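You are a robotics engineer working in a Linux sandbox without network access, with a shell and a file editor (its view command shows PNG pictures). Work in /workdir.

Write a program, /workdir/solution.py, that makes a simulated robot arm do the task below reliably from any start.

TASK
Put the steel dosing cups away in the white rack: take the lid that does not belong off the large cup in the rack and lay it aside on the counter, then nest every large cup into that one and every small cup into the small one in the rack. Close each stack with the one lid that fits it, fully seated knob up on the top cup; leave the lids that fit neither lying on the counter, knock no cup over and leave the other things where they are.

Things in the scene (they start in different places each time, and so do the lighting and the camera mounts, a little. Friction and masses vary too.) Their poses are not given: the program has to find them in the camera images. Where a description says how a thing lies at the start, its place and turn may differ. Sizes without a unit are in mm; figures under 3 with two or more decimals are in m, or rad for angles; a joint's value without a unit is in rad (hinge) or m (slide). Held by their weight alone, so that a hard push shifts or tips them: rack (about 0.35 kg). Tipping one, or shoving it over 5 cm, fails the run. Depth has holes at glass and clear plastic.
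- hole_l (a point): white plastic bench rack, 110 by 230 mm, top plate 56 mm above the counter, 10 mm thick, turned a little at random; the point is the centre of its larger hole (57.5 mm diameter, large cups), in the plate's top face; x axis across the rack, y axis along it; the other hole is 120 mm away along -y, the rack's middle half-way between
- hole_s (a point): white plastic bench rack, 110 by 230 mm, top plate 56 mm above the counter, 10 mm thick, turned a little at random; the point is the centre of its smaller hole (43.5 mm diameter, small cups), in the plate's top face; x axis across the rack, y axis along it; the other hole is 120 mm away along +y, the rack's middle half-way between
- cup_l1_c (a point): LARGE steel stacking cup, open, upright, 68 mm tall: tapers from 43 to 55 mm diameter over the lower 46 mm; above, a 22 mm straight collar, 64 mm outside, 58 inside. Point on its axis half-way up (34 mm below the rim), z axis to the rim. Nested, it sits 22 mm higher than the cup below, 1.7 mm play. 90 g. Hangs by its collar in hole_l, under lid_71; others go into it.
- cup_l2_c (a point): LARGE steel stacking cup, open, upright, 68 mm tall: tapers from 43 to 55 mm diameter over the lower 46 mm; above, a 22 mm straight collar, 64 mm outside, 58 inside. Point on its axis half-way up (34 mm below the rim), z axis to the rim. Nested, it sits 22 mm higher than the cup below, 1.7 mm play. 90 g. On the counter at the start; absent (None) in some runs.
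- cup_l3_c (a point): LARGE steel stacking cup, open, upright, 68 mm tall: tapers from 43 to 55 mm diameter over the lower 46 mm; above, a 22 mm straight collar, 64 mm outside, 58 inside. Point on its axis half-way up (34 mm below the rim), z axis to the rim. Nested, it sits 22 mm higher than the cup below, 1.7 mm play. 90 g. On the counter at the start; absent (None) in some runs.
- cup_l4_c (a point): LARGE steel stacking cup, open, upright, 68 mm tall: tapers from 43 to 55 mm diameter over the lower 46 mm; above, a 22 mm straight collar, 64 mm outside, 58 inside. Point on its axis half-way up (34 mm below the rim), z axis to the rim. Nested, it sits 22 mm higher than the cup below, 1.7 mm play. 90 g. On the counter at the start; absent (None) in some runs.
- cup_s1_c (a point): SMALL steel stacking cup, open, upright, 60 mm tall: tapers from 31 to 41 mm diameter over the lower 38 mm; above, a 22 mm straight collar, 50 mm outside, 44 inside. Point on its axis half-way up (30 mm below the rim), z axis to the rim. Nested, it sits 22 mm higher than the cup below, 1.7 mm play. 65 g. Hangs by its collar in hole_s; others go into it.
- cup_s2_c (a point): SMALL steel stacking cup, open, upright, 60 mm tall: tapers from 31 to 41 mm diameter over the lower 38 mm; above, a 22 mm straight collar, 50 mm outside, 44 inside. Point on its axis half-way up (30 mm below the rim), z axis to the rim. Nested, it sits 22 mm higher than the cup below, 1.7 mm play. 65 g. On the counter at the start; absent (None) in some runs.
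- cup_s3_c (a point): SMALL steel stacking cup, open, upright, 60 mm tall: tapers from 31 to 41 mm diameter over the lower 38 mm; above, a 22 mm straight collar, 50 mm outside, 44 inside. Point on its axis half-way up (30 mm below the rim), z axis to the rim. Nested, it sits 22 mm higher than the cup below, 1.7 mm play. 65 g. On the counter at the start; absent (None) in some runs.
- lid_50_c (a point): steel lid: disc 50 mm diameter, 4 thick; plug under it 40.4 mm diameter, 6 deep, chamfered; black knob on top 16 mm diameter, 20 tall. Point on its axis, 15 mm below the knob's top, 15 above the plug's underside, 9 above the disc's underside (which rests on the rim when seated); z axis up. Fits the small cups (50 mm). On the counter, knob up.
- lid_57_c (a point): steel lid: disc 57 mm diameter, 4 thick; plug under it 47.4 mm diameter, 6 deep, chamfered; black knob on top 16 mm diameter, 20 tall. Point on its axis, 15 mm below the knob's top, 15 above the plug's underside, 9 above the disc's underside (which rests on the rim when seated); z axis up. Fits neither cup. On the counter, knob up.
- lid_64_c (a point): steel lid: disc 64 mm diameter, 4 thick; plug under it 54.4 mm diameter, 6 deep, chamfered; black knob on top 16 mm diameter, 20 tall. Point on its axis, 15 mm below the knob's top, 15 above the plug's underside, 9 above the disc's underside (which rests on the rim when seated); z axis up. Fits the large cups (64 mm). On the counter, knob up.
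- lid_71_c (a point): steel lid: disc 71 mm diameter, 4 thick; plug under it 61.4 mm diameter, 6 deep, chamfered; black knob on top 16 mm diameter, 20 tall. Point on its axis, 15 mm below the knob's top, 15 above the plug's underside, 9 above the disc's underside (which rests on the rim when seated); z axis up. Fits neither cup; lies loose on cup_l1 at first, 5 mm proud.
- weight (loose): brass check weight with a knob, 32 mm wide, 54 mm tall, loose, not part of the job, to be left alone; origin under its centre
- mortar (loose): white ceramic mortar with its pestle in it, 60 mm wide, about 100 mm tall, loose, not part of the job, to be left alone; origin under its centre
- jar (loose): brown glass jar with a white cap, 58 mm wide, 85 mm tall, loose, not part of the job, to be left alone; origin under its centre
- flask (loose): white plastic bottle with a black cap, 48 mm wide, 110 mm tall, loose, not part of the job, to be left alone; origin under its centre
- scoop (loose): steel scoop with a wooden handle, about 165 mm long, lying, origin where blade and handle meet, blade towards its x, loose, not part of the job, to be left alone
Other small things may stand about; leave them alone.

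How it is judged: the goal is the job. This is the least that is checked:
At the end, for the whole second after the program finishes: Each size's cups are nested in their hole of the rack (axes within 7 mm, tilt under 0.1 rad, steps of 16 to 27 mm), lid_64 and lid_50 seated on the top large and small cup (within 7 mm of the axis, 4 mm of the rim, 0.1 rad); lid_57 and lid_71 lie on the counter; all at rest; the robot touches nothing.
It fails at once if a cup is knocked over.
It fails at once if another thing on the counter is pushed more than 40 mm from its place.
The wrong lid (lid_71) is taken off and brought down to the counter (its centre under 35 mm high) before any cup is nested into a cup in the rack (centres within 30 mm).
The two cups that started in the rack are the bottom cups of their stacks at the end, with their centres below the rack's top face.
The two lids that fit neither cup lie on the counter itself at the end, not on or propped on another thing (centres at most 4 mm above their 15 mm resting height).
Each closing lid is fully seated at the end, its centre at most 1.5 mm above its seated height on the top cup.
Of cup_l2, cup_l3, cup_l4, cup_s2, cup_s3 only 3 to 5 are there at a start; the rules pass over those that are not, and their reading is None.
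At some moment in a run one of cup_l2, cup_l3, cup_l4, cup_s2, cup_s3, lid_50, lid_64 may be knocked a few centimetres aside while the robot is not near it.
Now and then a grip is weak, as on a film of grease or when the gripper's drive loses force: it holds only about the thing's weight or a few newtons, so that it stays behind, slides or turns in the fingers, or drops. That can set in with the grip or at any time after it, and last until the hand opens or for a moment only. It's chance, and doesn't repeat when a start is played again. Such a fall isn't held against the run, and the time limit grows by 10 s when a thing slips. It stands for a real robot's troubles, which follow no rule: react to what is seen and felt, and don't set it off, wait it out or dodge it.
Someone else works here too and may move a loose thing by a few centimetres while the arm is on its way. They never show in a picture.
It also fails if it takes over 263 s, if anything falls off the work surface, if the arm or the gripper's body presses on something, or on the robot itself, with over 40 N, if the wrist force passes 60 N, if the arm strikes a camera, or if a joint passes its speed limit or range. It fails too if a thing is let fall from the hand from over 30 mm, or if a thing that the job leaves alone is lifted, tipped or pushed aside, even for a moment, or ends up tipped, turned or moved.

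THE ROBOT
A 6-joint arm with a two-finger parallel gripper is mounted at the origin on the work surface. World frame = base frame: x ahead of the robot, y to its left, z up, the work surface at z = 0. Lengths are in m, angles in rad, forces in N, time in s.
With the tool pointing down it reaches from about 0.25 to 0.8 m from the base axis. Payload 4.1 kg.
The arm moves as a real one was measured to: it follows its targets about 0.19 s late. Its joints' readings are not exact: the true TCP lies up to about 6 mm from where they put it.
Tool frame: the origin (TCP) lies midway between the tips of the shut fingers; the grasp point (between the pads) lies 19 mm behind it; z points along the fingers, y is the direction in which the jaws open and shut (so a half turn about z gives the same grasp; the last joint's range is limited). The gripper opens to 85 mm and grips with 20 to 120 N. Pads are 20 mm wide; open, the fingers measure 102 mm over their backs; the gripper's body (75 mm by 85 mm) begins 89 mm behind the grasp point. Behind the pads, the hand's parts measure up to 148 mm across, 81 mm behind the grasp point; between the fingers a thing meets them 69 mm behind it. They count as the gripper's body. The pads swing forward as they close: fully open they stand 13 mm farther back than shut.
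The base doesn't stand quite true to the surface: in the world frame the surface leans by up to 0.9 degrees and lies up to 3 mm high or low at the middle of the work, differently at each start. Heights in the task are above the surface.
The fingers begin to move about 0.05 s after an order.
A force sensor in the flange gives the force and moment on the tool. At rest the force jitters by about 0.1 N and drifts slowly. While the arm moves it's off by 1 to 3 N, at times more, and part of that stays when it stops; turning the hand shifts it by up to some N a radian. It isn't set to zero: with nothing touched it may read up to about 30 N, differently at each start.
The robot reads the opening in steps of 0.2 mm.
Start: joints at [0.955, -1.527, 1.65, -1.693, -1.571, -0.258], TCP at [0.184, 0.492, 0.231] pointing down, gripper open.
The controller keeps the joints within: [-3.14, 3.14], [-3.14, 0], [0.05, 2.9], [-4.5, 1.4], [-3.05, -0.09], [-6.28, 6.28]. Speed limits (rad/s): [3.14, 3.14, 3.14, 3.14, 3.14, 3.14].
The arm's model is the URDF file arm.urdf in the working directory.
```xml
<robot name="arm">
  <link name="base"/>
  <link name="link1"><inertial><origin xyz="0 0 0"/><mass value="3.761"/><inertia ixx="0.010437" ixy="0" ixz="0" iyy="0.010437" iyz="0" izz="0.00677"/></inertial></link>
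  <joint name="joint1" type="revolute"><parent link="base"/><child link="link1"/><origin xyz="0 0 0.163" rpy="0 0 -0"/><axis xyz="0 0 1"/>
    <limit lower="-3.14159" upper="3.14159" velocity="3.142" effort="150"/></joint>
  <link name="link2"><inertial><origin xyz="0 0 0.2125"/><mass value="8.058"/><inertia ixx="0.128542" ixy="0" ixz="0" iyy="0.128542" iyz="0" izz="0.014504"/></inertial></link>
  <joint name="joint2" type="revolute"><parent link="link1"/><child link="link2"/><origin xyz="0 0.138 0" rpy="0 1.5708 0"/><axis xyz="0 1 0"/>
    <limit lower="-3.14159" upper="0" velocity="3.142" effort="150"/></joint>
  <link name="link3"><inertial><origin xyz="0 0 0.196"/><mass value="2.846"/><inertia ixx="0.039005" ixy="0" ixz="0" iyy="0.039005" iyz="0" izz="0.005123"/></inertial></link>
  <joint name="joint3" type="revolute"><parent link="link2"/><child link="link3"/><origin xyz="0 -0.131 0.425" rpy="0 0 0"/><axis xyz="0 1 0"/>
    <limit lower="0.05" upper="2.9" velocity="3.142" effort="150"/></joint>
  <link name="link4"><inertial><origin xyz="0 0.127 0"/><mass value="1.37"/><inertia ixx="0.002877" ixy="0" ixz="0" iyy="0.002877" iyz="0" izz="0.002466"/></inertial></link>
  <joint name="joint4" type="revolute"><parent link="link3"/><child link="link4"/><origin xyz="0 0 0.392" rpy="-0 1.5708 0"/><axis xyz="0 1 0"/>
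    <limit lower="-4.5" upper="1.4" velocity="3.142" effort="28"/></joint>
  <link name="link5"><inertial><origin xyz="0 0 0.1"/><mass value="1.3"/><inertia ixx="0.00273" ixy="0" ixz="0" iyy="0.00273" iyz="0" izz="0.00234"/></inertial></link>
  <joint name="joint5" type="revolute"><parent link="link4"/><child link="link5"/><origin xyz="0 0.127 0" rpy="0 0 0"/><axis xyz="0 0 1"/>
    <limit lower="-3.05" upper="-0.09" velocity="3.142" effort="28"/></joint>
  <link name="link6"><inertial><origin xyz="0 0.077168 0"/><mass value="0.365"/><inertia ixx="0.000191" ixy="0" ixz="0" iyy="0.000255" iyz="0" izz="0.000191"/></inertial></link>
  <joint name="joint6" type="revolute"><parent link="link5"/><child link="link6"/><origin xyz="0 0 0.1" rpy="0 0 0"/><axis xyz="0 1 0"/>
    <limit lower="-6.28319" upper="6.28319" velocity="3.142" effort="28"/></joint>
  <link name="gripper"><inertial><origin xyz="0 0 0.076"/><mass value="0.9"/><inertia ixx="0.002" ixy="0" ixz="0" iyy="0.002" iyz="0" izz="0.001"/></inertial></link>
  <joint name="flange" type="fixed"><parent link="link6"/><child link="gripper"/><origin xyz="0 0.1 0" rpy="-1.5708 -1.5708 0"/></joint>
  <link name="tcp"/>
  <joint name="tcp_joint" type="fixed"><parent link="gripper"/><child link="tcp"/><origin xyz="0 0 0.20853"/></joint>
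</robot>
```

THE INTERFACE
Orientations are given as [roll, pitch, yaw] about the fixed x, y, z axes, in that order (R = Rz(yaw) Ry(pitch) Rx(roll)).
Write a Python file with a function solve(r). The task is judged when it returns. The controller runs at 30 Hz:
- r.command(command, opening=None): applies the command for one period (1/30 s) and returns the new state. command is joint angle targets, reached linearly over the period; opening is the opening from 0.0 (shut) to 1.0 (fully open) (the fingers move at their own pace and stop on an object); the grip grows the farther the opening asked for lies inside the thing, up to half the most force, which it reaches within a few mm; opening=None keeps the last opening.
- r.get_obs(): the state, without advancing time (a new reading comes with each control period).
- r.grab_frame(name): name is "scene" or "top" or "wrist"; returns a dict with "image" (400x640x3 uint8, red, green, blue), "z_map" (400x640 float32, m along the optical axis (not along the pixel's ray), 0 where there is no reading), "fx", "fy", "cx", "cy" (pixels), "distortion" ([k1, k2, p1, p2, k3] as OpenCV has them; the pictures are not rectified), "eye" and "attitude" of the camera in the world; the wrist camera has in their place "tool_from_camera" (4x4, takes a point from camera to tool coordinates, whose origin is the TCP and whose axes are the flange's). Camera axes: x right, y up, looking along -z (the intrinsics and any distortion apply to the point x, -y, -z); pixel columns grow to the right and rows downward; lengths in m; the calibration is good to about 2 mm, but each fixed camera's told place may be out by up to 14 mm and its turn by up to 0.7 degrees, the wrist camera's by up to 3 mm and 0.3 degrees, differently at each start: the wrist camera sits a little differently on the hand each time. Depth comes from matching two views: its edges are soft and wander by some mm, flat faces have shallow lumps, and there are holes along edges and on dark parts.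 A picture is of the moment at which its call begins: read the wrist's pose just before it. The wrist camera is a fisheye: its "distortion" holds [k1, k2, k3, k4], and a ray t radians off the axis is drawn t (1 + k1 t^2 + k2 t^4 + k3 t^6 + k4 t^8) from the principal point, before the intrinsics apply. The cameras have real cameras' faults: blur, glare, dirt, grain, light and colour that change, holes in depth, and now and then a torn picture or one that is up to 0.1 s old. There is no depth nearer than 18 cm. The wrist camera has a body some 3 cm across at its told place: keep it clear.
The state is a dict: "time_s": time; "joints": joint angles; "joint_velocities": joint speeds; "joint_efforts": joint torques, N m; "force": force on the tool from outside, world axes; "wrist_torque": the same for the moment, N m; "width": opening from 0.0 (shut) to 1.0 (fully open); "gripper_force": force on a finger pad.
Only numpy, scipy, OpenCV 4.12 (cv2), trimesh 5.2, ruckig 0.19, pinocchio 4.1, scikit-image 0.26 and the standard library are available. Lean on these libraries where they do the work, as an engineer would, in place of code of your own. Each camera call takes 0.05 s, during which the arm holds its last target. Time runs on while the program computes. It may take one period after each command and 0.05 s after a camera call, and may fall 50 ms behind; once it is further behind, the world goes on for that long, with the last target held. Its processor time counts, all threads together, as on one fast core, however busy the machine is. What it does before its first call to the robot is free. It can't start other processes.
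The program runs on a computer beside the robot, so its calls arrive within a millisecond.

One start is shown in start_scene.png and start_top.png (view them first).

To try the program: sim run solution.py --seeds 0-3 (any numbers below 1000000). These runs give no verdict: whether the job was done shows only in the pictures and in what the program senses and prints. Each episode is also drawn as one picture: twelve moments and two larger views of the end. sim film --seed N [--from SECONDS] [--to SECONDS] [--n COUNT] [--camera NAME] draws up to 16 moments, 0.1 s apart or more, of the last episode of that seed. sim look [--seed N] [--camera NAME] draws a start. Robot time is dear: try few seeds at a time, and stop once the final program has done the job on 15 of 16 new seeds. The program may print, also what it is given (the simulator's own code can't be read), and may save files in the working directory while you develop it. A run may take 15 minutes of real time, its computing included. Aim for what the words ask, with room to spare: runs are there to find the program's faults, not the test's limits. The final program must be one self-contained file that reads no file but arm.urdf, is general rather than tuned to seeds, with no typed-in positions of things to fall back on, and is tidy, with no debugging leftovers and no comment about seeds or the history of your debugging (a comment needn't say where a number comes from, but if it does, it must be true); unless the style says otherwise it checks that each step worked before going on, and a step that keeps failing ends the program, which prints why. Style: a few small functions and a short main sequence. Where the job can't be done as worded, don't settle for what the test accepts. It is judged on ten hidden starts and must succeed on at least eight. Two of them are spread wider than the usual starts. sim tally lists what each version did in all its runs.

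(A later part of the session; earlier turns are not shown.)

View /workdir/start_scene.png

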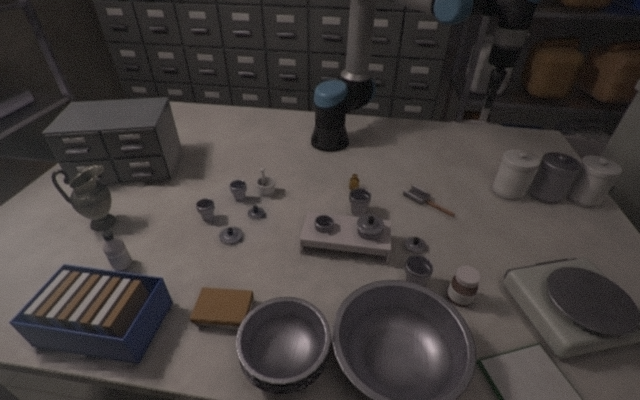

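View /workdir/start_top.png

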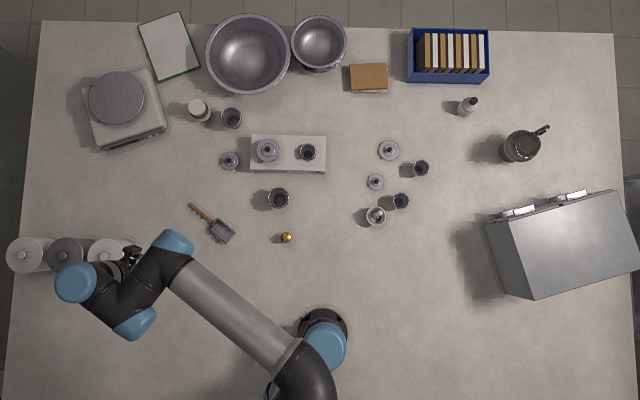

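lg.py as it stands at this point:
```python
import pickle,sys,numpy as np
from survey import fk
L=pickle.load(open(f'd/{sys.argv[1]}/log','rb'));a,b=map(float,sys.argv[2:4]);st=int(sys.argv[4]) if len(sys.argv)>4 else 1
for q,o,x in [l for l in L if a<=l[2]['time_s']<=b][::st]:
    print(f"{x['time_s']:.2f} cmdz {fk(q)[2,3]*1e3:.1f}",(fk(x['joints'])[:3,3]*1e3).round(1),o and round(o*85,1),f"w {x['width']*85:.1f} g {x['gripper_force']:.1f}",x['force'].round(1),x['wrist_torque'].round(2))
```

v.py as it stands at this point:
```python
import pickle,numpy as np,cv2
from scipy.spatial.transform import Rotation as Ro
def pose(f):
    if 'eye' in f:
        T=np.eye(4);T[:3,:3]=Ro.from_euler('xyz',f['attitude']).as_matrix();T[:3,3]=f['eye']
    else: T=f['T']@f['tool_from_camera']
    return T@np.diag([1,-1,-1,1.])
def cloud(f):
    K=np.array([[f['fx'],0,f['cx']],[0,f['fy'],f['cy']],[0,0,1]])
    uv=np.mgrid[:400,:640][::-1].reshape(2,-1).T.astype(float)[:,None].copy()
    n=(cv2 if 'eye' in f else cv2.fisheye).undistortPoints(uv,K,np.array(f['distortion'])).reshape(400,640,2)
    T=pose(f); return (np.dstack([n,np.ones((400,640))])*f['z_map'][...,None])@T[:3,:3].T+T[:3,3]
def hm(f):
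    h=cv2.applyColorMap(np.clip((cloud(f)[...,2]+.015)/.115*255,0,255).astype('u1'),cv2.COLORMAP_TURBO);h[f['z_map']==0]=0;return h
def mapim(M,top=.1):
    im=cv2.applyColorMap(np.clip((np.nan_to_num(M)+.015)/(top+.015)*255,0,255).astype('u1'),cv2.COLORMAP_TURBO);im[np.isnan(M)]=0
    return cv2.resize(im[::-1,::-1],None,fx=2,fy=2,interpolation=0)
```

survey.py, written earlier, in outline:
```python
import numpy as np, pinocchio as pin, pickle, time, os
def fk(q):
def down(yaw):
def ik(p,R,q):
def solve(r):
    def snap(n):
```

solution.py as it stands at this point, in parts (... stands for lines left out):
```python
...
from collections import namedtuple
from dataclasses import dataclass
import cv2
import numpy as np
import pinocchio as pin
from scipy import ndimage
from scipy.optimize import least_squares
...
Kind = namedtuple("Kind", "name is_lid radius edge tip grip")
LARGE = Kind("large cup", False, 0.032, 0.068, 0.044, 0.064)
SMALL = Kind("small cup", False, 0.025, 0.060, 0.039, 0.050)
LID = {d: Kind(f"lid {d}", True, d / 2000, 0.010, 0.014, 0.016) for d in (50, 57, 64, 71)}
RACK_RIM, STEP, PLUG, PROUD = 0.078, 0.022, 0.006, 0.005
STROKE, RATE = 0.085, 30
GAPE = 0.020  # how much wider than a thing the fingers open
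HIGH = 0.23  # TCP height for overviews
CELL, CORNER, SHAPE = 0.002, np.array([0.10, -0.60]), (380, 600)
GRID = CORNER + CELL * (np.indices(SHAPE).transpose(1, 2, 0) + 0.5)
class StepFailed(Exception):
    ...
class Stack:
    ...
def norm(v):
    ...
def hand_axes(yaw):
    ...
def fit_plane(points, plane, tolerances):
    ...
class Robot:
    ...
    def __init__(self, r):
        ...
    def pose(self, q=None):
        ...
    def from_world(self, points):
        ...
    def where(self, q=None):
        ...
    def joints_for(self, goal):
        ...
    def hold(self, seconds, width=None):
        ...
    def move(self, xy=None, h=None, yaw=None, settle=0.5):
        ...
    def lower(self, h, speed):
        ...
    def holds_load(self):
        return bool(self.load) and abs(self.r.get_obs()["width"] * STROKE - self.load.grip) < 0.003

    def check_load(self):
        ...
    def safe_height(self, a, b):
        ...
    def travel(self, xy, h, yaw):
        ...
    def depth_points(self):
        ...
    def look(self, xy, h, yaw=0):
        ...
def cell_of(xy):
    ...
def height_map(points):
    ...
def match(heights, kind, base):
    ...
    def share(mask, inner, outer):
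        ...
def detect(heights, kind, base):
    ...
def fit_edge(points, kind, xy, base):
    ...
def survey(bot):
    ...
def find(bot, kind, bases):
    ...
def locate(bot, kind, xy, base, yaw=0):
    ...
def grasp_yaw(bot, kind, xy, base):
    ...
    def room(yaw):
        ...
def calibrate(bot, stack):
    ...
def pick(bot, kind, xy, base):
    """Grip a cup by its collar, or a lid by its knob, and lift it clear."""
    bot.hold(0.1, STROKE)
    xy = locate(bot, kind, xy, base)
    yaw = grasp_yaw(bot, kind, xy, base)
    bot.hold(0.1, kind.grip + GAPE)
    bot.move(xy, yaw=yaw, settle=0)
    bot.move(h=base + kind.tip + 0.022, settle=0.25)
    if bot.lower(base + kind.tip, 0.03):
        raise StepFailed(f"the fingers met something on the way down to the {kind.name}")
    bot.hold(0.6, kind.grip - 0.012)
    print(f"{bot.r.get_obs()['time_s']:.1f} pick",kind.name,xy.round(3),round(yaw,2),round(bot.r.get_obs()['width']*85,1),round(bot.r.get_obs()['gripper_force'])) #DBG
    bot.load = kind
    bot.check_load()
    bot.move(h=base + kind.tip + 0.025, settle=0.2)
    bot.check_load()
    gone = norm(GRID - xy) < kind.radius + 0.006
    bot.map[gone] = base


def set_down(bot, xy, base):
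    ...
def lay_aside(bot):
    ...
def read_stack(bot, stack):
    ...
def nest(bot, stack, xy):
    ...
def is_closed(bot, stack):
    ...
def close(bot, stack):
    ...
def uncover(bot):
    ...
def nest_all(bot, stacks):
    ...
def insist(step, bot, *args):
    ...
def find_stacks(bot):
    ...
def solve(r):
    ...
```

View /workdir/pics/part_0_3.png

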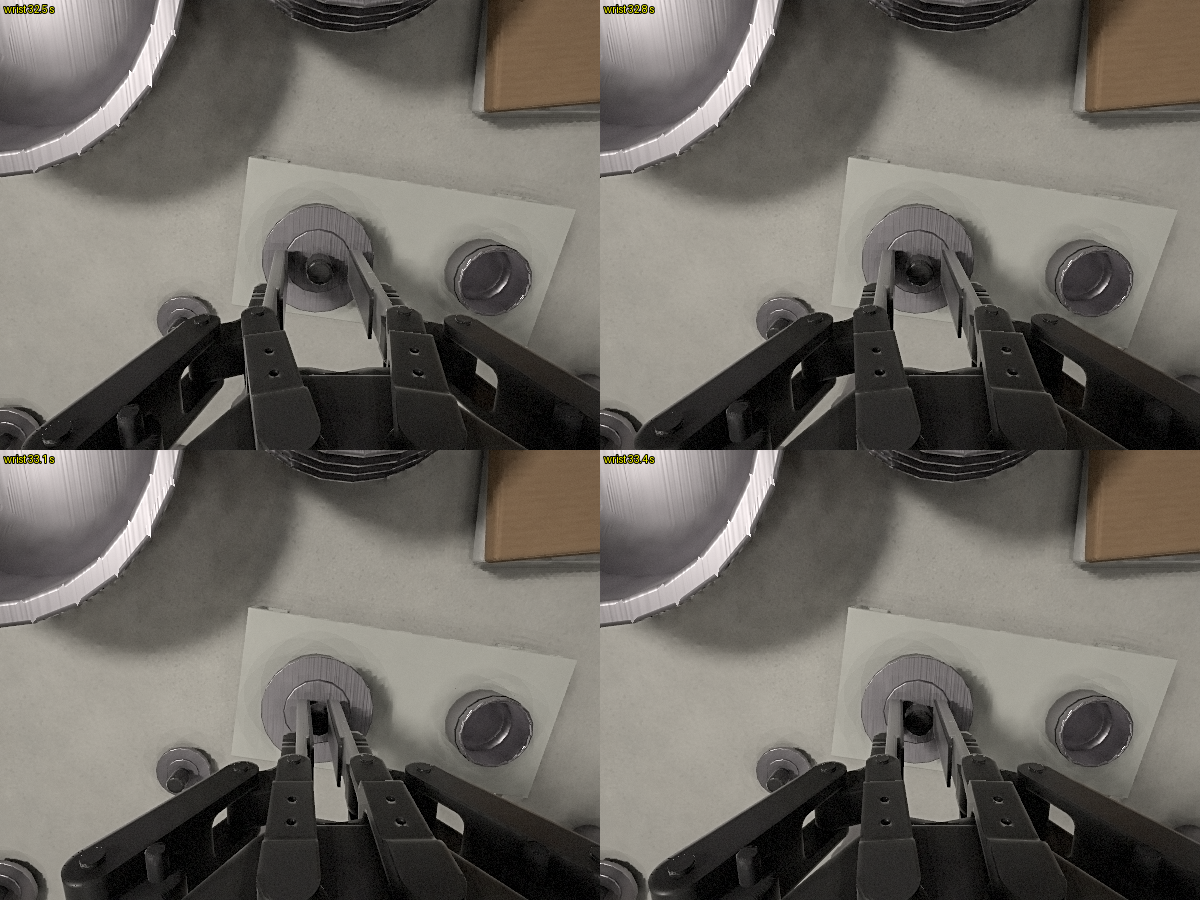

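```bash
cd /workdir; python3 - <<'E'
s=open('solution.py').read()
s=s.replace('''- self.load.grip) < 0.003''','''- self.load.grip + 0.003) < 0.007''').replace("kind.grip - 0.012","kind.grip - 0.014")
open('solution.py','w').write(s)
E
cat solution.py hook.py > dev.py; time sim run dev.py --seeds 3-4
```

```text
seed 3: ran (187.35 s, 4.28 s of it while the program computed)
  peaks (forces smoothed over 0.04 s; joint_speed as a share of its limit): {'wrist_N': 22.88, 'joint_speed': 0.54}; upsets: ['cup_l2 was moved 25 mm at 7.5 s', 'lid_64 knocked at 32.2 s']
  printed:
    d/r228942
    cal [-0.25981118 -1.1567438 ]
    33.4 pick lid 71 [0.668 0.054] 0.0 14.5 12
    40.8 rest lid 71 -5.6
    48.8 pick small cup [0.509 0.103] 0.0 49.7 2
    nest_all at 49 s: the small cup is not in the fingers
    55.4 pick small cup [0.509 0.103] 0.0 46.0 61
      stack 0.078 [ 2.5 -1. ] 0.88
    62.2 rest small cup 1.1
      stack 0.1 [ 0. -0.] 0.95
    70.1 pick large cup [ 0.577 -0.34 ] 0.0 60.5 65
      stack 0.078 [ 1.  -0.6] 0.87
    77.9 rest large cup 1.5
      stack 0.1 [0.  0.1] 0.89
    107.2 pick large cup [0.412 0.196] -0.17 60.7 61
      stack 0.1 [0.1 0. ] 0.81
    114.3 rest large cup 1.6
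      stack 0.122 [-0.2  0.1] 0.91
    122.3 pick large cup [ 0.497 -0.222] 0.0 61.0 62
      stack 0.122 [0.1 0.4] 0.87
    129.5 rest large cup 1.6
      stack 0.144 [-0.1 -0.1] 0.96
    159.3 pick lid 50 [0.582 0.172] 0.0 10.3 62
      stack 0.1 [0.1 0. ] 0.92
    166.8 rest lid 50 0.4
      lid plane 1871 [-0.001   0.0001  0.0002]
    176.3 pick lid 64 [0.452 0.367] 0.0 10.3 62
      stack 0.144 [ 0.3 -0.1] 0.86
    183.7 rest lid 64 0.4
      lid plane 4538 [ 0.0024 -0.0028  0.0005]
    Done: both stacks are nested and closed.
seed 4: ran (141.87 s, 3.44 s of it while the program computed)
  peaks (forces smoothed over 0.04 s; joint_speed as a share of its limit): {'wrist_N': 18.33, 'joint_speed': 0.54}
  printed:
    d/r237915
    cal [-0.14352339 -0.70337229]
    33.1 pick lid 71 [ 0.553 -0.003] 0.0 10.8 61
    38.9 rest lid 71 1.5
    47.6 pick small cup [ 0.553 -0.355] 0.0 46.5 62
      stack 0.078 [0.5 0.6] 0.95
    54.5 rest small cup 0.9
      stack 0.1 [-0.4 -0.2] 0.93
    62.3 pick small cup [0.445 0.112] -0.17 46.2 61
      stack 0.1 [-0.  0.] 0.93
    69.4 rest small cup 1.1
      stack 0.122 [ 0.  -0.1] 0.95
    77.8 pick large cup [0.454 0.374] 0.0 61.2 64
      stack 0.078 [ 0.7 -0.6] 0.92
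    85.1 rest large cup 1.2
      stack 0.1 [ 0.4 -0.1] 0.89
    115.3 pick lid 50 [ 0.391 -0.248] 0.0 10.8 61
      stack 0.122 [ 0.  -0.1] 0.97
    122.2 rest lid 50 0.5
      lid plane 1923 [-0.0031 -0.008   0.0004]
    130.5 pick lid 64 [ 0.489 -0.241] 0.52 14.8 12
      stack 0.1 [0.1 0.2] 0.93
    138.3 rest lid 64 -1.3
      lid plane 4666 [-0.0023 -0.0069  0.0006]
    Done: both stacks are nested and closed.
seed 3 drawn, picture: /workdir/pics/film_8_3.png
seed 4 drawn, picture: /workdir/pics/film_8_4.png
2 run

real	10m54.141s
user	0m0.046s
sys	0m0.005s
```

View /workdir/pics/film_8_3.png

```bash
cd /workdir; python3 lg.py r228942 32.8 41.4 6;echo; python3 lg.py r228942 48.2 49.6 2; echo; python3 lg.py r228942 77.2 78.3 1; echo;  python3 lg.py r237915 130 138.6 10; cat > fs.py <<'E'
from v import *
import sys,glob
from survey import fk
def load(d,t):
    p=min(glob.glob(f'd/{d}/*.pk'),key=lambda p:abs(float(p.split('_')[-1][:-3])-t)); f=pickle.load(open(p,'rb'))
    f['image']=cv2.imdecode(f['image'],1)[...,::-1]; f['z_map']=f['z_map'].astype('f4')/20000; f['T']=fk(f['o']['joints']); return f
if __name__=='__main__':
    fs=[load(a.split(':')[0],float(a.split(':')[1])) for a in sys.argv[1:]]; print([f['o']['time_s'] for f in fs])
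    def dm(f):
        h=cv2.applyColorMap(np.clip((f['z_map']-.17)/.22*255,0,255).astype('u1'),cv2.COLORMAP_TURBO);h[f['z_map']==0]=0;return h
    cv2.imwrite('m.png',np.vstack([np.hstack([f['image'][...,::-1],dm(f)]) for f in fs]))
E
python3 fs.py r228942:36 r228942:74 r228942:58 r237915:118
```

View /workdir/m.png

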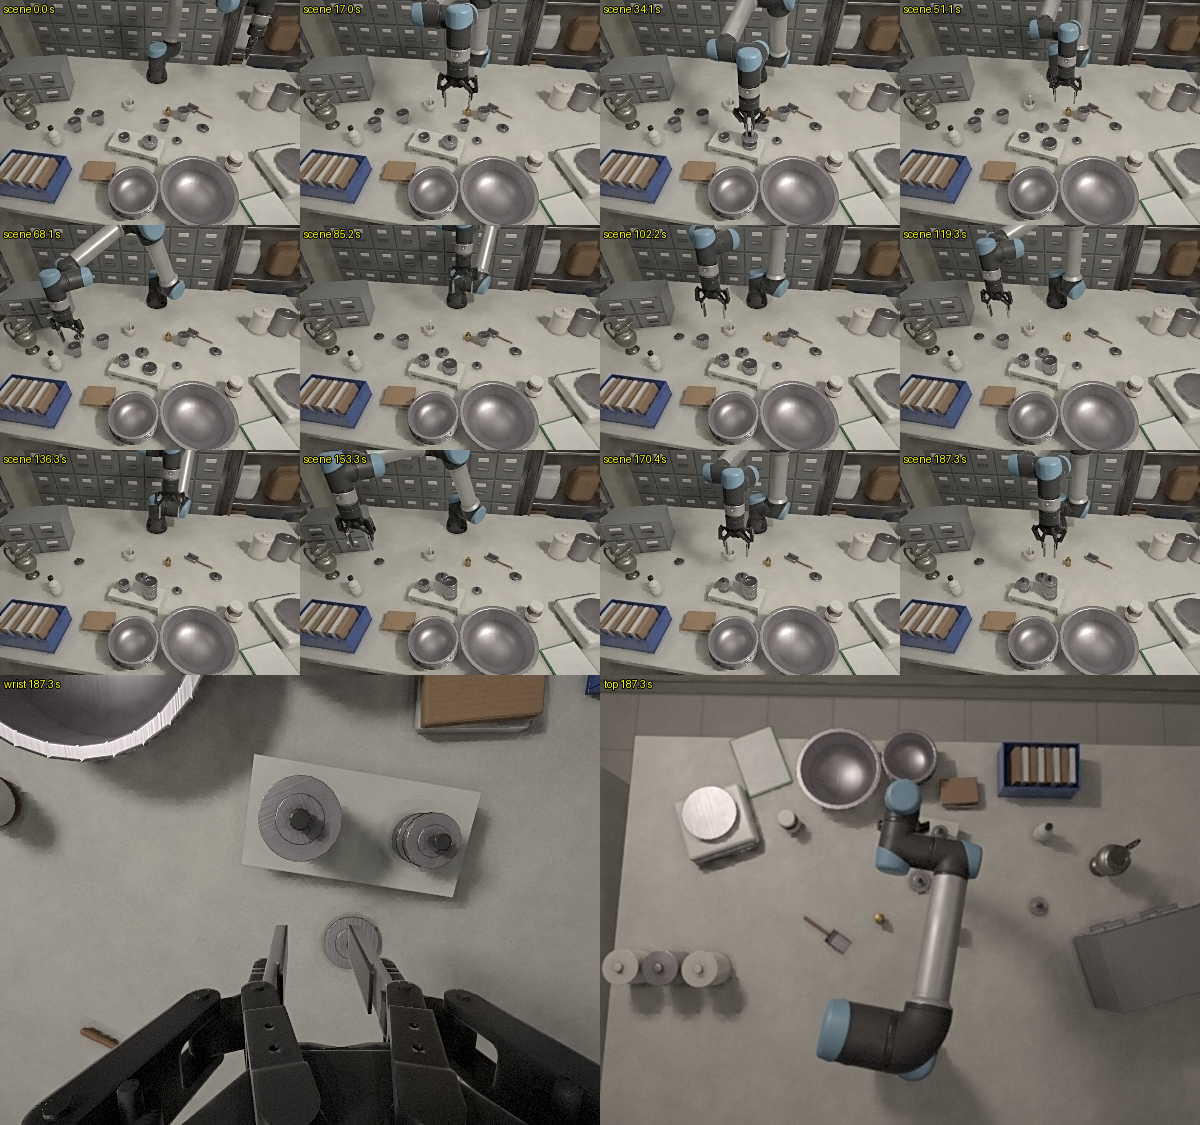

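```text
32.80 cmdz 98.1 [665.7  53.5  98.3] 2.0 w 35.9 g 0.0 [ 4.  -2.3  1. ] [-0.06 -0.03 -0.01]
33.00 cmdz 98.1 [665.8  53.4  98.2] 2.0 w 11.1 g 51.9 [ 3.2 -2.3  5.3] [-0.1   0.27 -0.01]
33.20 cmdz 98.1 [665.8  53.4  98.3] 2.0 w 10.8 g 56.7 [ 4.3 -1.5  2. ] [-0.07  0.02  0.01]
33.40 cmdz 98.3 [665.8  53.4  98.2] None w 14.5 g 12.0 [ 4.5 -1.6  1.2] [-0.09 -0.06 -0.02]
33.60 cmdz 116.7 [665.4  53.4 101.4] None w 14.5 g 12.0 [ 4.5 -1.7 -1.6] [-0.05 -0.03 -0.01]
33.80 cmdz 123.1 [665.4  53.3 117.2] None w 14.5 g 12.0 [ 5.  -1.6 -0. ] [-0.05 -0.04 -0.01]
34.00 cmdz 123.6 [665.2  53.2 122.3] None w 14.5 g 12.0 [ 4.6 -1.7 -0.5] [-0.05 -0.04 -0.  ]
34.20 cmdz 128.6 [665.   53.2 124.8] None w 14.5 g 12.0 [ 5.1 -1.8 -0.7] [-0.05 -0.05 -0.01]
34.40 cmdz 128.8 [665.   53.2 128. ] None w 14.5 g 12.0 [ 4.4 -1.4 -0.8] [-0.04 -0.04  0.01]
34.60 cmdz 130.6 [661.9  52.2 128.8] None w 14.5 g 12.0 [ 5.8 -1.  -1.1] [-0.   -0.14 -0.  ]
34.80 cmdz 135.9 [637.5  43.7 131.5] None w 14.5 g 12.0 [ 5.6 -0.7 -0.8] [-0.01 -0.21  0.  ]
35.00 cmdz 142.9 [583.3  24.6 137.8] None w 14.5 g 12.0 [ 5.6 -0.8 -0.4] [-0.04 -0.1  -0.01]
35.20 cmdz 148.6 [516.5   1.7 145. ] None w 14.5 g 12.0 [ 4.2 -2.1 -0.5] [-0.09  0.02  0.01]
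35.40 cmdz 151.0 [465.3 -15.  149.6] None w 14.5 g 12.0 [ 4. -1.  0.] [-0.11  0.12 -0.01]
35.60 cmdz 151.1 [444.7 -21.3 151. ] None w 14.5 g 12.0 [ 4.5 -2.1 -0.5] [-0.09  0.04 -0.01]
35.80 cmdz 151.1 [441.1 -22.4 151.1] None w 14.5 g 12.0 [ 5.3 -2.  -0.1] [-0.07 -0.04 -0.01]
36.00 cmdz 151.1 [440.6 -22.5 151.1] None w 14.5 g 12.0 [ 5.6 -1.4  0.1] [-0.04 -0.06  0.01]
36.25 cmdz 151.5 [441.9 -22.3 151.1] None w 14.5 g 12.0 [ 3.9 -1.3 -0.2] [-0.07  0.06 -0.02]
36.45 cmdz 152.5 [461.3 -19.6 152. ] None w 14.5 g 12.0 [ 3.1 -2.8 -0.3] [-0.07  0.06 -0.01]
36.65 cmdz 153.0 [494.4 -14.8 152.9] None w 14.5 g 12.0 [ 4.2 -1.7  0.3] [-0.03 -0.16 -0.01]
36.85 cmdz 152.5 [508.9 -12.5 152.8] None w 14.5 g 12.0 [ 3.9 -1.9 -0.7] [-0.06 -0.08 -0.  ]
37.05 cmdz 128.8 [511.4 -12.1 148.8] None w 14.5 g 12.0 [ 4.6 -1.8  1.1] [-0.04 -0.06  0.01]
37.25 cmdz 77.7 [512.9 -12.  119.7] None w 14.5 g 12.0 [ 4.8 -1.   0.6] [-0.06 -0.04 -0.01]
37.45 cmdz 41.8 [513.9 -11.7  72.9] None w 14.5 g 12.0 [ 6.  -1.7  0.5] [-0.06 -0.06 -0.  ]
37.65 cmdz 37.7 [513.9 -11.3  44.3] None w 14.5 g 12.0 [ 5.6 -2.2 -0. ] [-0.06 -0.03 -0.  ]
37.85 cmdz 37.7 [514.1 -11.2  38.4] None w 14.5 g 12.0 [ 4.3 -2.3 -0.2] [-0.07 -0.03 -0.01]
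38.05 cmdz 37.3 [514.1 -11.2  37.7] None w 14.5 g 12.0 [ 4.2 -1.7 -0. ] [-0.05 -0.02 -0.01]
38.25 cmdz 34.9 [514.2 -11.2  36.7] None w 14.5 g 12.0 [ 4.2 -2.2  0.5] [-0.05 -0.04 -0.01]
38.45 cmdz 32.5 [514.2 -11.2  34.5] None w 14.5 g 12.0 [ 4.2 -2.   0.1] [-0.06 -0.04  0.  ]
38.65 cmdz 30.1 [514.3 -11.2  32.2] None w 14.5 g 12.0 [ 4.7 -2.1  0.4] [-0.08 -0.05 -0.01]
38.85 cmdz 27.7 [514.3 -11.2  29.8] None w 14.5 g 12.0 [ 4.9 -1.9 -0.2] [-0.05 -0.06  0.  ]
39.05 cmdz 25.3 [514.4 -11.1  27.4] None w 14.5 g 12.0 [ 4.7 -1.7  0.5] [-0.05 -0.04 -0.  ]
39.25 cmdz 22.9 [514.5 -11.1  25. ] None w 14.5 g 12.0 [ 4.7 -1.3  0.8] [-0.06 -0.06 -0.  ]
39.45 cmdz 20.5 [514.5 -11.1  22.6] None w 14.5 g 12.0 [ 4.9 -1.5  0.2] [-0.04 -0.04 -0.01]
39.65 cmdz 18.1 [514.6 -11.1  20.2] None w 14.5 g 12.0 [ 4.6 -1.1  1. ] [-0.05 -0.05 -0.02]
39.85 cmdz 15.7 [514.7 -11.1  17.8] None w 14.5 g 12.2 [ 3.9 -1.6  2.3] [ 0.   -0.03 -0.  ]
40.05 cmdz 13.3 [514.8 -11.1  15.5] None w 14.5 g 13.1 [ 3.9 -1.6  2.4] [ 0.01 -0.03 -0.01]
40.25 cmdz 11.7 [514.9 -11.1  13.1] None w 14.5 g 14.0 [ 4.2 -1.7  2.1] [-0.   -0.05 -0.01]
40.45 cmdz 12.0 [514.9 -11.1  12. ] None w 14.8 g 13.9 [ 3.9 -1.9  3.6] [-0.02  0.11 -0.02]
40.65 cmdz 12.0 [514.9 -11.1  12. ] None w 15.0 g 11.3 [ 4.2 -2.   1.1] [-0.1  -0.08 -0.01]
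40.85 cmdz 12.0 [514.8 -11.1  12. ] 36.0 w 20.9 g 0.0 [ 4.2 -1.9  0.4] [-0.04 -0.03 -0.01]
41.05 cmdz 12.0 [514.8 -11.1  12. ] 36.0 w 35.9 g 0.0 [ 4.1 -2.   0.5] [-0.06 -0.04 -0.01]
41.25 cmdz 12.0 [514.8 -11.1  12. ] 36.0 w 35.9 g 0.0 [ 4.3 -2.   0.8] [-0.05 -0.03 -0.  ]

48.22 cmdz 43.1 [508.2 102.5  43.2] 36.0 w 70.1 g 0.0 [ 4.3 -1.7  0.4] [-0.05 -0.04 -0.01]
48.28 cmdz 43.1 [508.2 102.5  43.2] 36.0 w 64.2 g 0.0 [ 4.4 -1.8  0.3] [-0.06 -0.05 -0.01]
48.35 cmdz 43.1 [508.2 102.5  43.1] 36.0 w 54.1 g 0.0 [ 4.6 -1.5  0.1] [-0.06 -0.04 -0.01]
48.42 cmdz 43.1 [508.9 102.5  43.9] 36.0 w 46.0 g 60.8 [ 5.1 -1.6 12. ] [-0.    0.07 -0.01]
48.48 cmdz 43.1 [509.  102.5  44. ] 36.0 w 46.0 g 61.2 [ 4.3 -1.7 12.1] [-0.03  0.13 -0.01]
48.55 cmdz 43.1 [509.  102.5  44. ] 36.0 w 46.0 g 61.2 [ 4.4 -1.6 12.3] [-0.02  0.13  0.  ]
48.62 cmdz 43.1 [508.8 102.5  43.8] 36.0 w 46.0 g 61.4 [ 4.8 -1.6  8.1] [-0.06 -0.16  0.01]
48.68 cmdz 43.1 [508.3 102.5  43.2] 36.0 w 49.2 g 8.0 [ 4.5 -1.6 -0.6] [-0.04 -0.02 -0.01]
48.75 cmdz 43.1 [508.2 102.5  43.1] 36.0 w 49.7 g 1.8 [ 4.3 -1.5  0.7] [-0.02 -0.02 -0.  ]
48.82 cmdz 43.3 [508.2 102.6  43.1] None w 49.7 g 2.0 [ 4.4 -1.4  0.8] [-0.03 -0.02 -0.02]
48.88 cmdz 46.3 [508.2 102.5  43.1] None w 49.7 g 2.8 [ 4.5 -1.2  0.4] [-0.05 -0.05  0.  ]
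48.95 cmdz 53.5 [508.1 102.5  43.8] None w 49.7 g 2.9 [ 4.8 -1.8 -0.8] [-0.04 -0.04 -0.02]
49.02 cmdz 61.7 [507.9 102.5  46.5] None w 49.7 g 2.9 [ 5.  -1.9 -1.6] [-0.04 -0.04 -0.  ]
49.08 cmdz 67.0 [507.9 102.4  51.4] None w 49.4 g 2.9 [ 4.  -1.7 -1. ] [-0.04 -0.03 -0.  ]
49.15 cmdz 68.1 [507.9 102.4  57.3] None w 49.4 g 2.8 [ 5.3 -2.3 -0.5] [-0.03 -0.03 -0.01]
49.22 cmdz 68.1 [508.  102.3  62.1] None w 39.6 g 0.0 [ 4.4 -2.4  0.2] [-0.05 -0.04 -0.01]
49.28 cmdz 68.1 [507.9 102.3  65.1] None w 36.1 g 0.0 [ 4.3 -1.9  1.1] [-0.05 -0.04 -0.01]
49.35 cmdz 68.1 [507.8 102.3  66.6] None w 35.9 g 0.0 [ 4.3 -1.8  0.3] [-0.04 -0.03 -0.01]
49.42 cmdz 68.1 [507.7 102.3  67.4] 70.0 w 37.4 g 0.0 [ 4.8 -1.9  0.9] [-0.05 -0.04  0.  ]
49.48 cmdz 68.1 [507.7 102.3  67.7] 70.0 w 47.0 g 0.0 [ 4.8 -1.6  1.1] [-0.04 -0.03 -0.  ]
49.55 cmdz 68.1 [507.7 102.3  67.9] 70.0 w 56.8 g 0.0 [ 4.8 -1.6  0.5] [-0.05 -0.03 -0.01]

77.20 cmdz 86.4 [666.1  53.7  88.4] None w 60.5 g 64.8 [ 4.8 -1.6 -0.1] [-0.04 -0.05 -0.01]
77.23 cmdz 86.0 [666.1  53.7  88. ] None w 60.5 g 64.8 [ 4.7 -1.5 -0. ] [-0.05 -0.04  0.  ]
77.27 cmdz 85.6 [666.1  53.7  87.6] None w 60.5 g 64.8 [ 5.3 -1.8 -0.3] [-0.05 -0.04  0.01]
77.30 cmdz 85.2 [666.1  53.7  87.2] None w 60.5 g 64.8 [ 4.8 -1.7 -0.5] [-0.06 -0.06 -0.01]
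77.33 cmdz 84.8 [666.1  53.7  86.8] None w 60.5 g 64.8 [ 4.5 -1.8 -0.3] [-0.06 -0.04 -0.01]
77.37 cmdz 84.4 [666.1  53.7  86.4] None w 60.5 g 64.8 [ 4.4 -2.  -0.3] [-0.05 -0.04 -0.  ]
77.40 cmdz 84.0 [666.1  53.7  86. ] None w 60.5 g 64.8 [ 4.7 -1.5 -0.1] [-0.08 -0.07 -0.02]
77.43 cmdz 83.6 [666.1  53.7  85.6] None w 60.5 g 64.8 [ 4.1 -1.9 -0.5] [-0.11 -0.07 -0.01]
77.47 cmdz 83.2 [666.2  53.7  85.2] None w 60.5 g 64.8 [ 4.7 -2.3 -0.4] [-0.11 -0.07 -0.01]
77.50 cmdz 82.8 [666.2  53.7  84.8] None w 60.5 g 64.8 [ 4.3 -2.3 -0.3] [-0.09 -0.08 -0.  ]
77.53 cmdz 82.4 [666.2  53.7  84.4] None w 60.5 g 65.6 [ 3.1 -2.4  7.1] [-0.07  0.37  0.  ]
77.57 cmdz 84.5 [666.4  53.6  84.4] None w 60.5 g 65.6 [ 2.3 -2.2  9. ] [-0.07  0.48 -0.  ]
77.60 cmdz 84.5 [666.6  53.6  84.4] None w 60.5 g 65.8 [ 1.5 -2.4 10.5] [-0.06  0.72 -0.02]
77.63 cmdz 84.5 [666.6  53.6  84.4] None w 60.5 g 65.6 [ 2.4 -2.3  7.5] [-0.08  0.46  0.01]
77.67 cmdz 84.5 [666.5  53.6  84.5] None w 60.5 g 65.4 [ 4.1 -2.3  4.7] [-0.12  0.09 -0.03]
77.70 cmdz 84.5 [666.5  53.6  84.5] None w 60.5 g 65.2 [ 4.3 -2.   3.3] [-0.12 -0.07 -0.01]
77.73 cmdz 84.5 [666.5  53.6  84.5] None w 60.5 g 65.2 [ 4.6 -2.9  2.7] [-0.13 -0.1  -0.01]
77.77 cmdz 84.5 [666.4  53.6  84.5] None w 60.5 g 65.1 [ 4.4 -2.5  2. ] [-0.13 -0.1  -0.02]
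77.80 cmdz 84.5 [666.4  53.6  84.5] None w 60.5 g 65.0 [ 4.5 -2.7  1.7] [-0.12 -0.12 -0.02]
77.83 cmdz 84.5 [666.4  53.6  84.5] None w 60.5 g 65.0 [ 4.3 -2.2  1.5] [-0.12 -0.1  -0.01]
77.87 cmdz 84.5 [666.3  53.6  84.5] None w 60.5 g 65.0 [ 4.4 -2.4  1. ] [-0.11 -0.1  -0.03]
77.90 cmdz 84.5 [666.3  53.7  84.5] 84.0 w 60.5 g 65.0 [ 4.4 -2.2  0.9] [-0.12 -0.1   0.  ]
77.93 cmdz 84.5 [666.3  53.7  84.5] 84.0 w 62.0 g 43.3 [ 3.8 -2.4 -0.6] [-0.07 -0.02 -0.01]
77.97 cmdz 84.5 [666.2  53.7  84.4] 84.0 w 66.4 g 0.0 [ 4.  -2.5 -0.1] [-0.06 -0.02 -0.01]
78.00 cmdz 84.5 [666.2  53.7  84.4] 84.0 w 71.3 g 0.0 [ 3.6 -1.8  0.1] [-0.06 -0.02 -0.02]
78.03 cmdz 84.5 [666.2  53.7  84.5] 84.0 w 76.5 g 0.0 [ 3.9 -2.2  0.6] [-0.07 -0.03 -0.01]
78.07 cmdz 84.5 [666.2  53.7  84.5] 84.0 w 81.4 g 0.0 [ 4.2 -2.   0.3] [-0.06 -0.02 -0.  ]
78.10 cmdz 84.5 [666.2  53.7  84.5] 84.0 w 83.8 g 0.0 [ 4.3 -2.3  0.3] [-0.04 -0.03 -0.01]
78.13 cmdz 84.5 [666.2  53.7  84.5] 84.0 w 84.1 g 0.0 [ 3.8 -2.2 -0.3] [-0.06 -0.03 -0.01]
78.17 cmdz 84.5 [666.2  53.7  84.5] 84.0 w 84.1 g 0.0 [ 3.7 -2.1  0.3] [-0.06 -0.02 -0.02]
78.20 cmdz 84.5 [666.2  53.7  84.5] 84.0 w 84.1 g 0.0 [ 4.2 -1.9  0.2] [-0.06 -0.02 -0.02]
78.23 cmdz 84.5 [666.2  53.7  84.5] 84.0 w 84.1 g 0.0 [ 3.8 -2.5  0.3] [-0.08 -0.05  0.  ]
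78.27 cmdz 84.5 [666.2  53.7  84.5] 84.0 w 84.1 g 0.0 [ 3.8 -2.3  0.2] [-0.07 -0.02 -0.01]
78.30 cmdz 84.5 [666.2  53.7  84.5] 84.0 w 84.1 g 0.0 [ 3.9 -2.3  0.2] [-0.06 -0.02 -0.  ]

130.03 cmdz 18.7 [ 489.3 -240.7   18.8] 2.0 w 25.1 g 0.0 [-11.1   1.6  -2.3] [ 0.05  0.31 -0.12]
130.36 cmdz 18.7 [ 489.5 -240.8   19. ] 2.0 w 12.8 g 38.0 [-11.    1.2  -2.5] [ 0.06  0.33 -0.12]
130.69 cmdz 33.3 [ 489.1 -240.5   20.4] None w 14.5 g 14.2 [-11.6   1.6  -4. ] [ 0.07  0.31 -0.14]
131.03 cmdz 43.7 [ 489.4 -240.6   41.5] None w 14.5 g 14.2 [-10.4   2.1  -2.8] [ 0.08  0.3  -0.13]
131.36 cmdz 74.5 [ 489.1 -240.3   49.9] None w 14.5 g 14.2 [-10.9   1.3  -4.3] [ 0.06  0.29 -0.12]
131.69 cmdz 172.9 [ 490.1 -240.5  121.7] None w 14.5 g 14.2 [-10.    0.6  -4. ] [ 0.05  0.28 -0.11]
132.03 cmdz 203.7 [ 489.9 -239.9  194.4] None w 14.5 g 14.2 [-11.2   1.3  -2.5] [ 0.07  0.31 -0.11]
132.36 cmdz 203.6 [ 489.4 -236.2  203.3] None w 14.5 g 14.2 [-10.8   0.6  -2.8] [-0.05  0.28 -0.12]
132.69 cmdz 202.9 [ 488.6 -173.5  203.3] None w 14.5 g 14.2 [-10.9   0.7  -2.8] [-0.05  0.27 -0.1 ]
133.03 cmdz 202.2 [486.2 -62.8 202.6] None w 14.5 g 14.2 [-10.5   3.5  -3.1] [ 0.24  0.26 -0.1 ]
133.36 cmdz 196.5 [484.1 -15.7 202. ] None w 14.5 g 14.2 [-10.5   4.1  -3. ] [ 0.19  0.28 -0.1 ]
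133.69 cmdz 163.2 [483.9 -13.  175. ] None w 14.5 g 14.2 [-10.7   2.8  -3.6] [ 0.11  0.28 -0.12]
134.03 cmdz 163.2 [483.8 -12.9 163.5] None w 14.5 g 14.2 [-10.3   3.4  -3.6] [ 0.11  0.25 -0.09]
134.57 cmdz 163.2 [484.4 -12.8 163.1] None w 14.5 g 14.2 [-10.5   3.1  -3.8] [ 0.1   0.33 -0.09]
134.91 cmdz 163.1 [521.6  -8.1 163.6] None w 14.5 g 14.2 [-10.9   2.9  -2.6] [ 0.11  0.25 -0.11]
135.24 cmdz 159.8 [552.5  -3.7 163. ] None w 14.5 g 14.2 [-10.3   3.5  -3.6] [ 0.1   0.23 -0.11]
135.57 cmdz 131.5 [554.2  -3.5 140.5] None w 14.5 g 14.2 [-11.    3.3  -4.7] [ 0.1   0.28 -0.11]
135.91 cmdz 131.5 [554.2  -3.5 131.7] None w 14.5 g 14.2 [-10.9   2.9  -3.1] [ 0.09  0.26 -0.11]
136.24 cmdz 128.3 [554.2  -3.5 130.2] None w 14.5 g 14.2 [-9.9  3.7 -3.5] [ 0.11  0.27 -0.11]
136.57 cmdz 124.3 [554.2  -3.5 126.4] None w 14.5 g 14.2 [-10.1   3.8  -2.9] [ 0.12  0.27 -0.1 ]
136.91 cmdz 120.3 [554.2  -3.5 122.4] None w 14.5 g 14.2 [-9.9  3.2 -3.5] [ 0.11  0.26 -0.1 ]
137.24 cmdz 116.3 [554.2  -3.5 118.4] None w 14.5 g 14.2 [-9.7  3.4 -3.4] [ 0.11  0.25 -0.12]
137.57 cmdz 112.3 [554.2  -3.5 114.4] None w 14.5 g 14.2 [-10.3   3.7  -3. ] [ 0.12  0.28 -0.11]
137.91 cmdz 108.3 [554.3  -3.5 110.5] None w 14.5 g 14.8 [-9.9  3.4 -0.9] [ 0.15  0.26 -0.1 ]
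138.24 cmdz 110.2 [554.4  -3.5 110.2] None w 14.8 g 13.8 [-9.5  2.7 -1.6] [ 0.09  0.15 -0.09]
138.57 cmdz 110.2 [554.2  -3.5 110.1] 36.0 w 35.9 g 0.0 [-10.    2.6  -2.9] [ 0.08  0.26 -0.09]
[36.0, 73.9, 58.2417, 118.1917]
```

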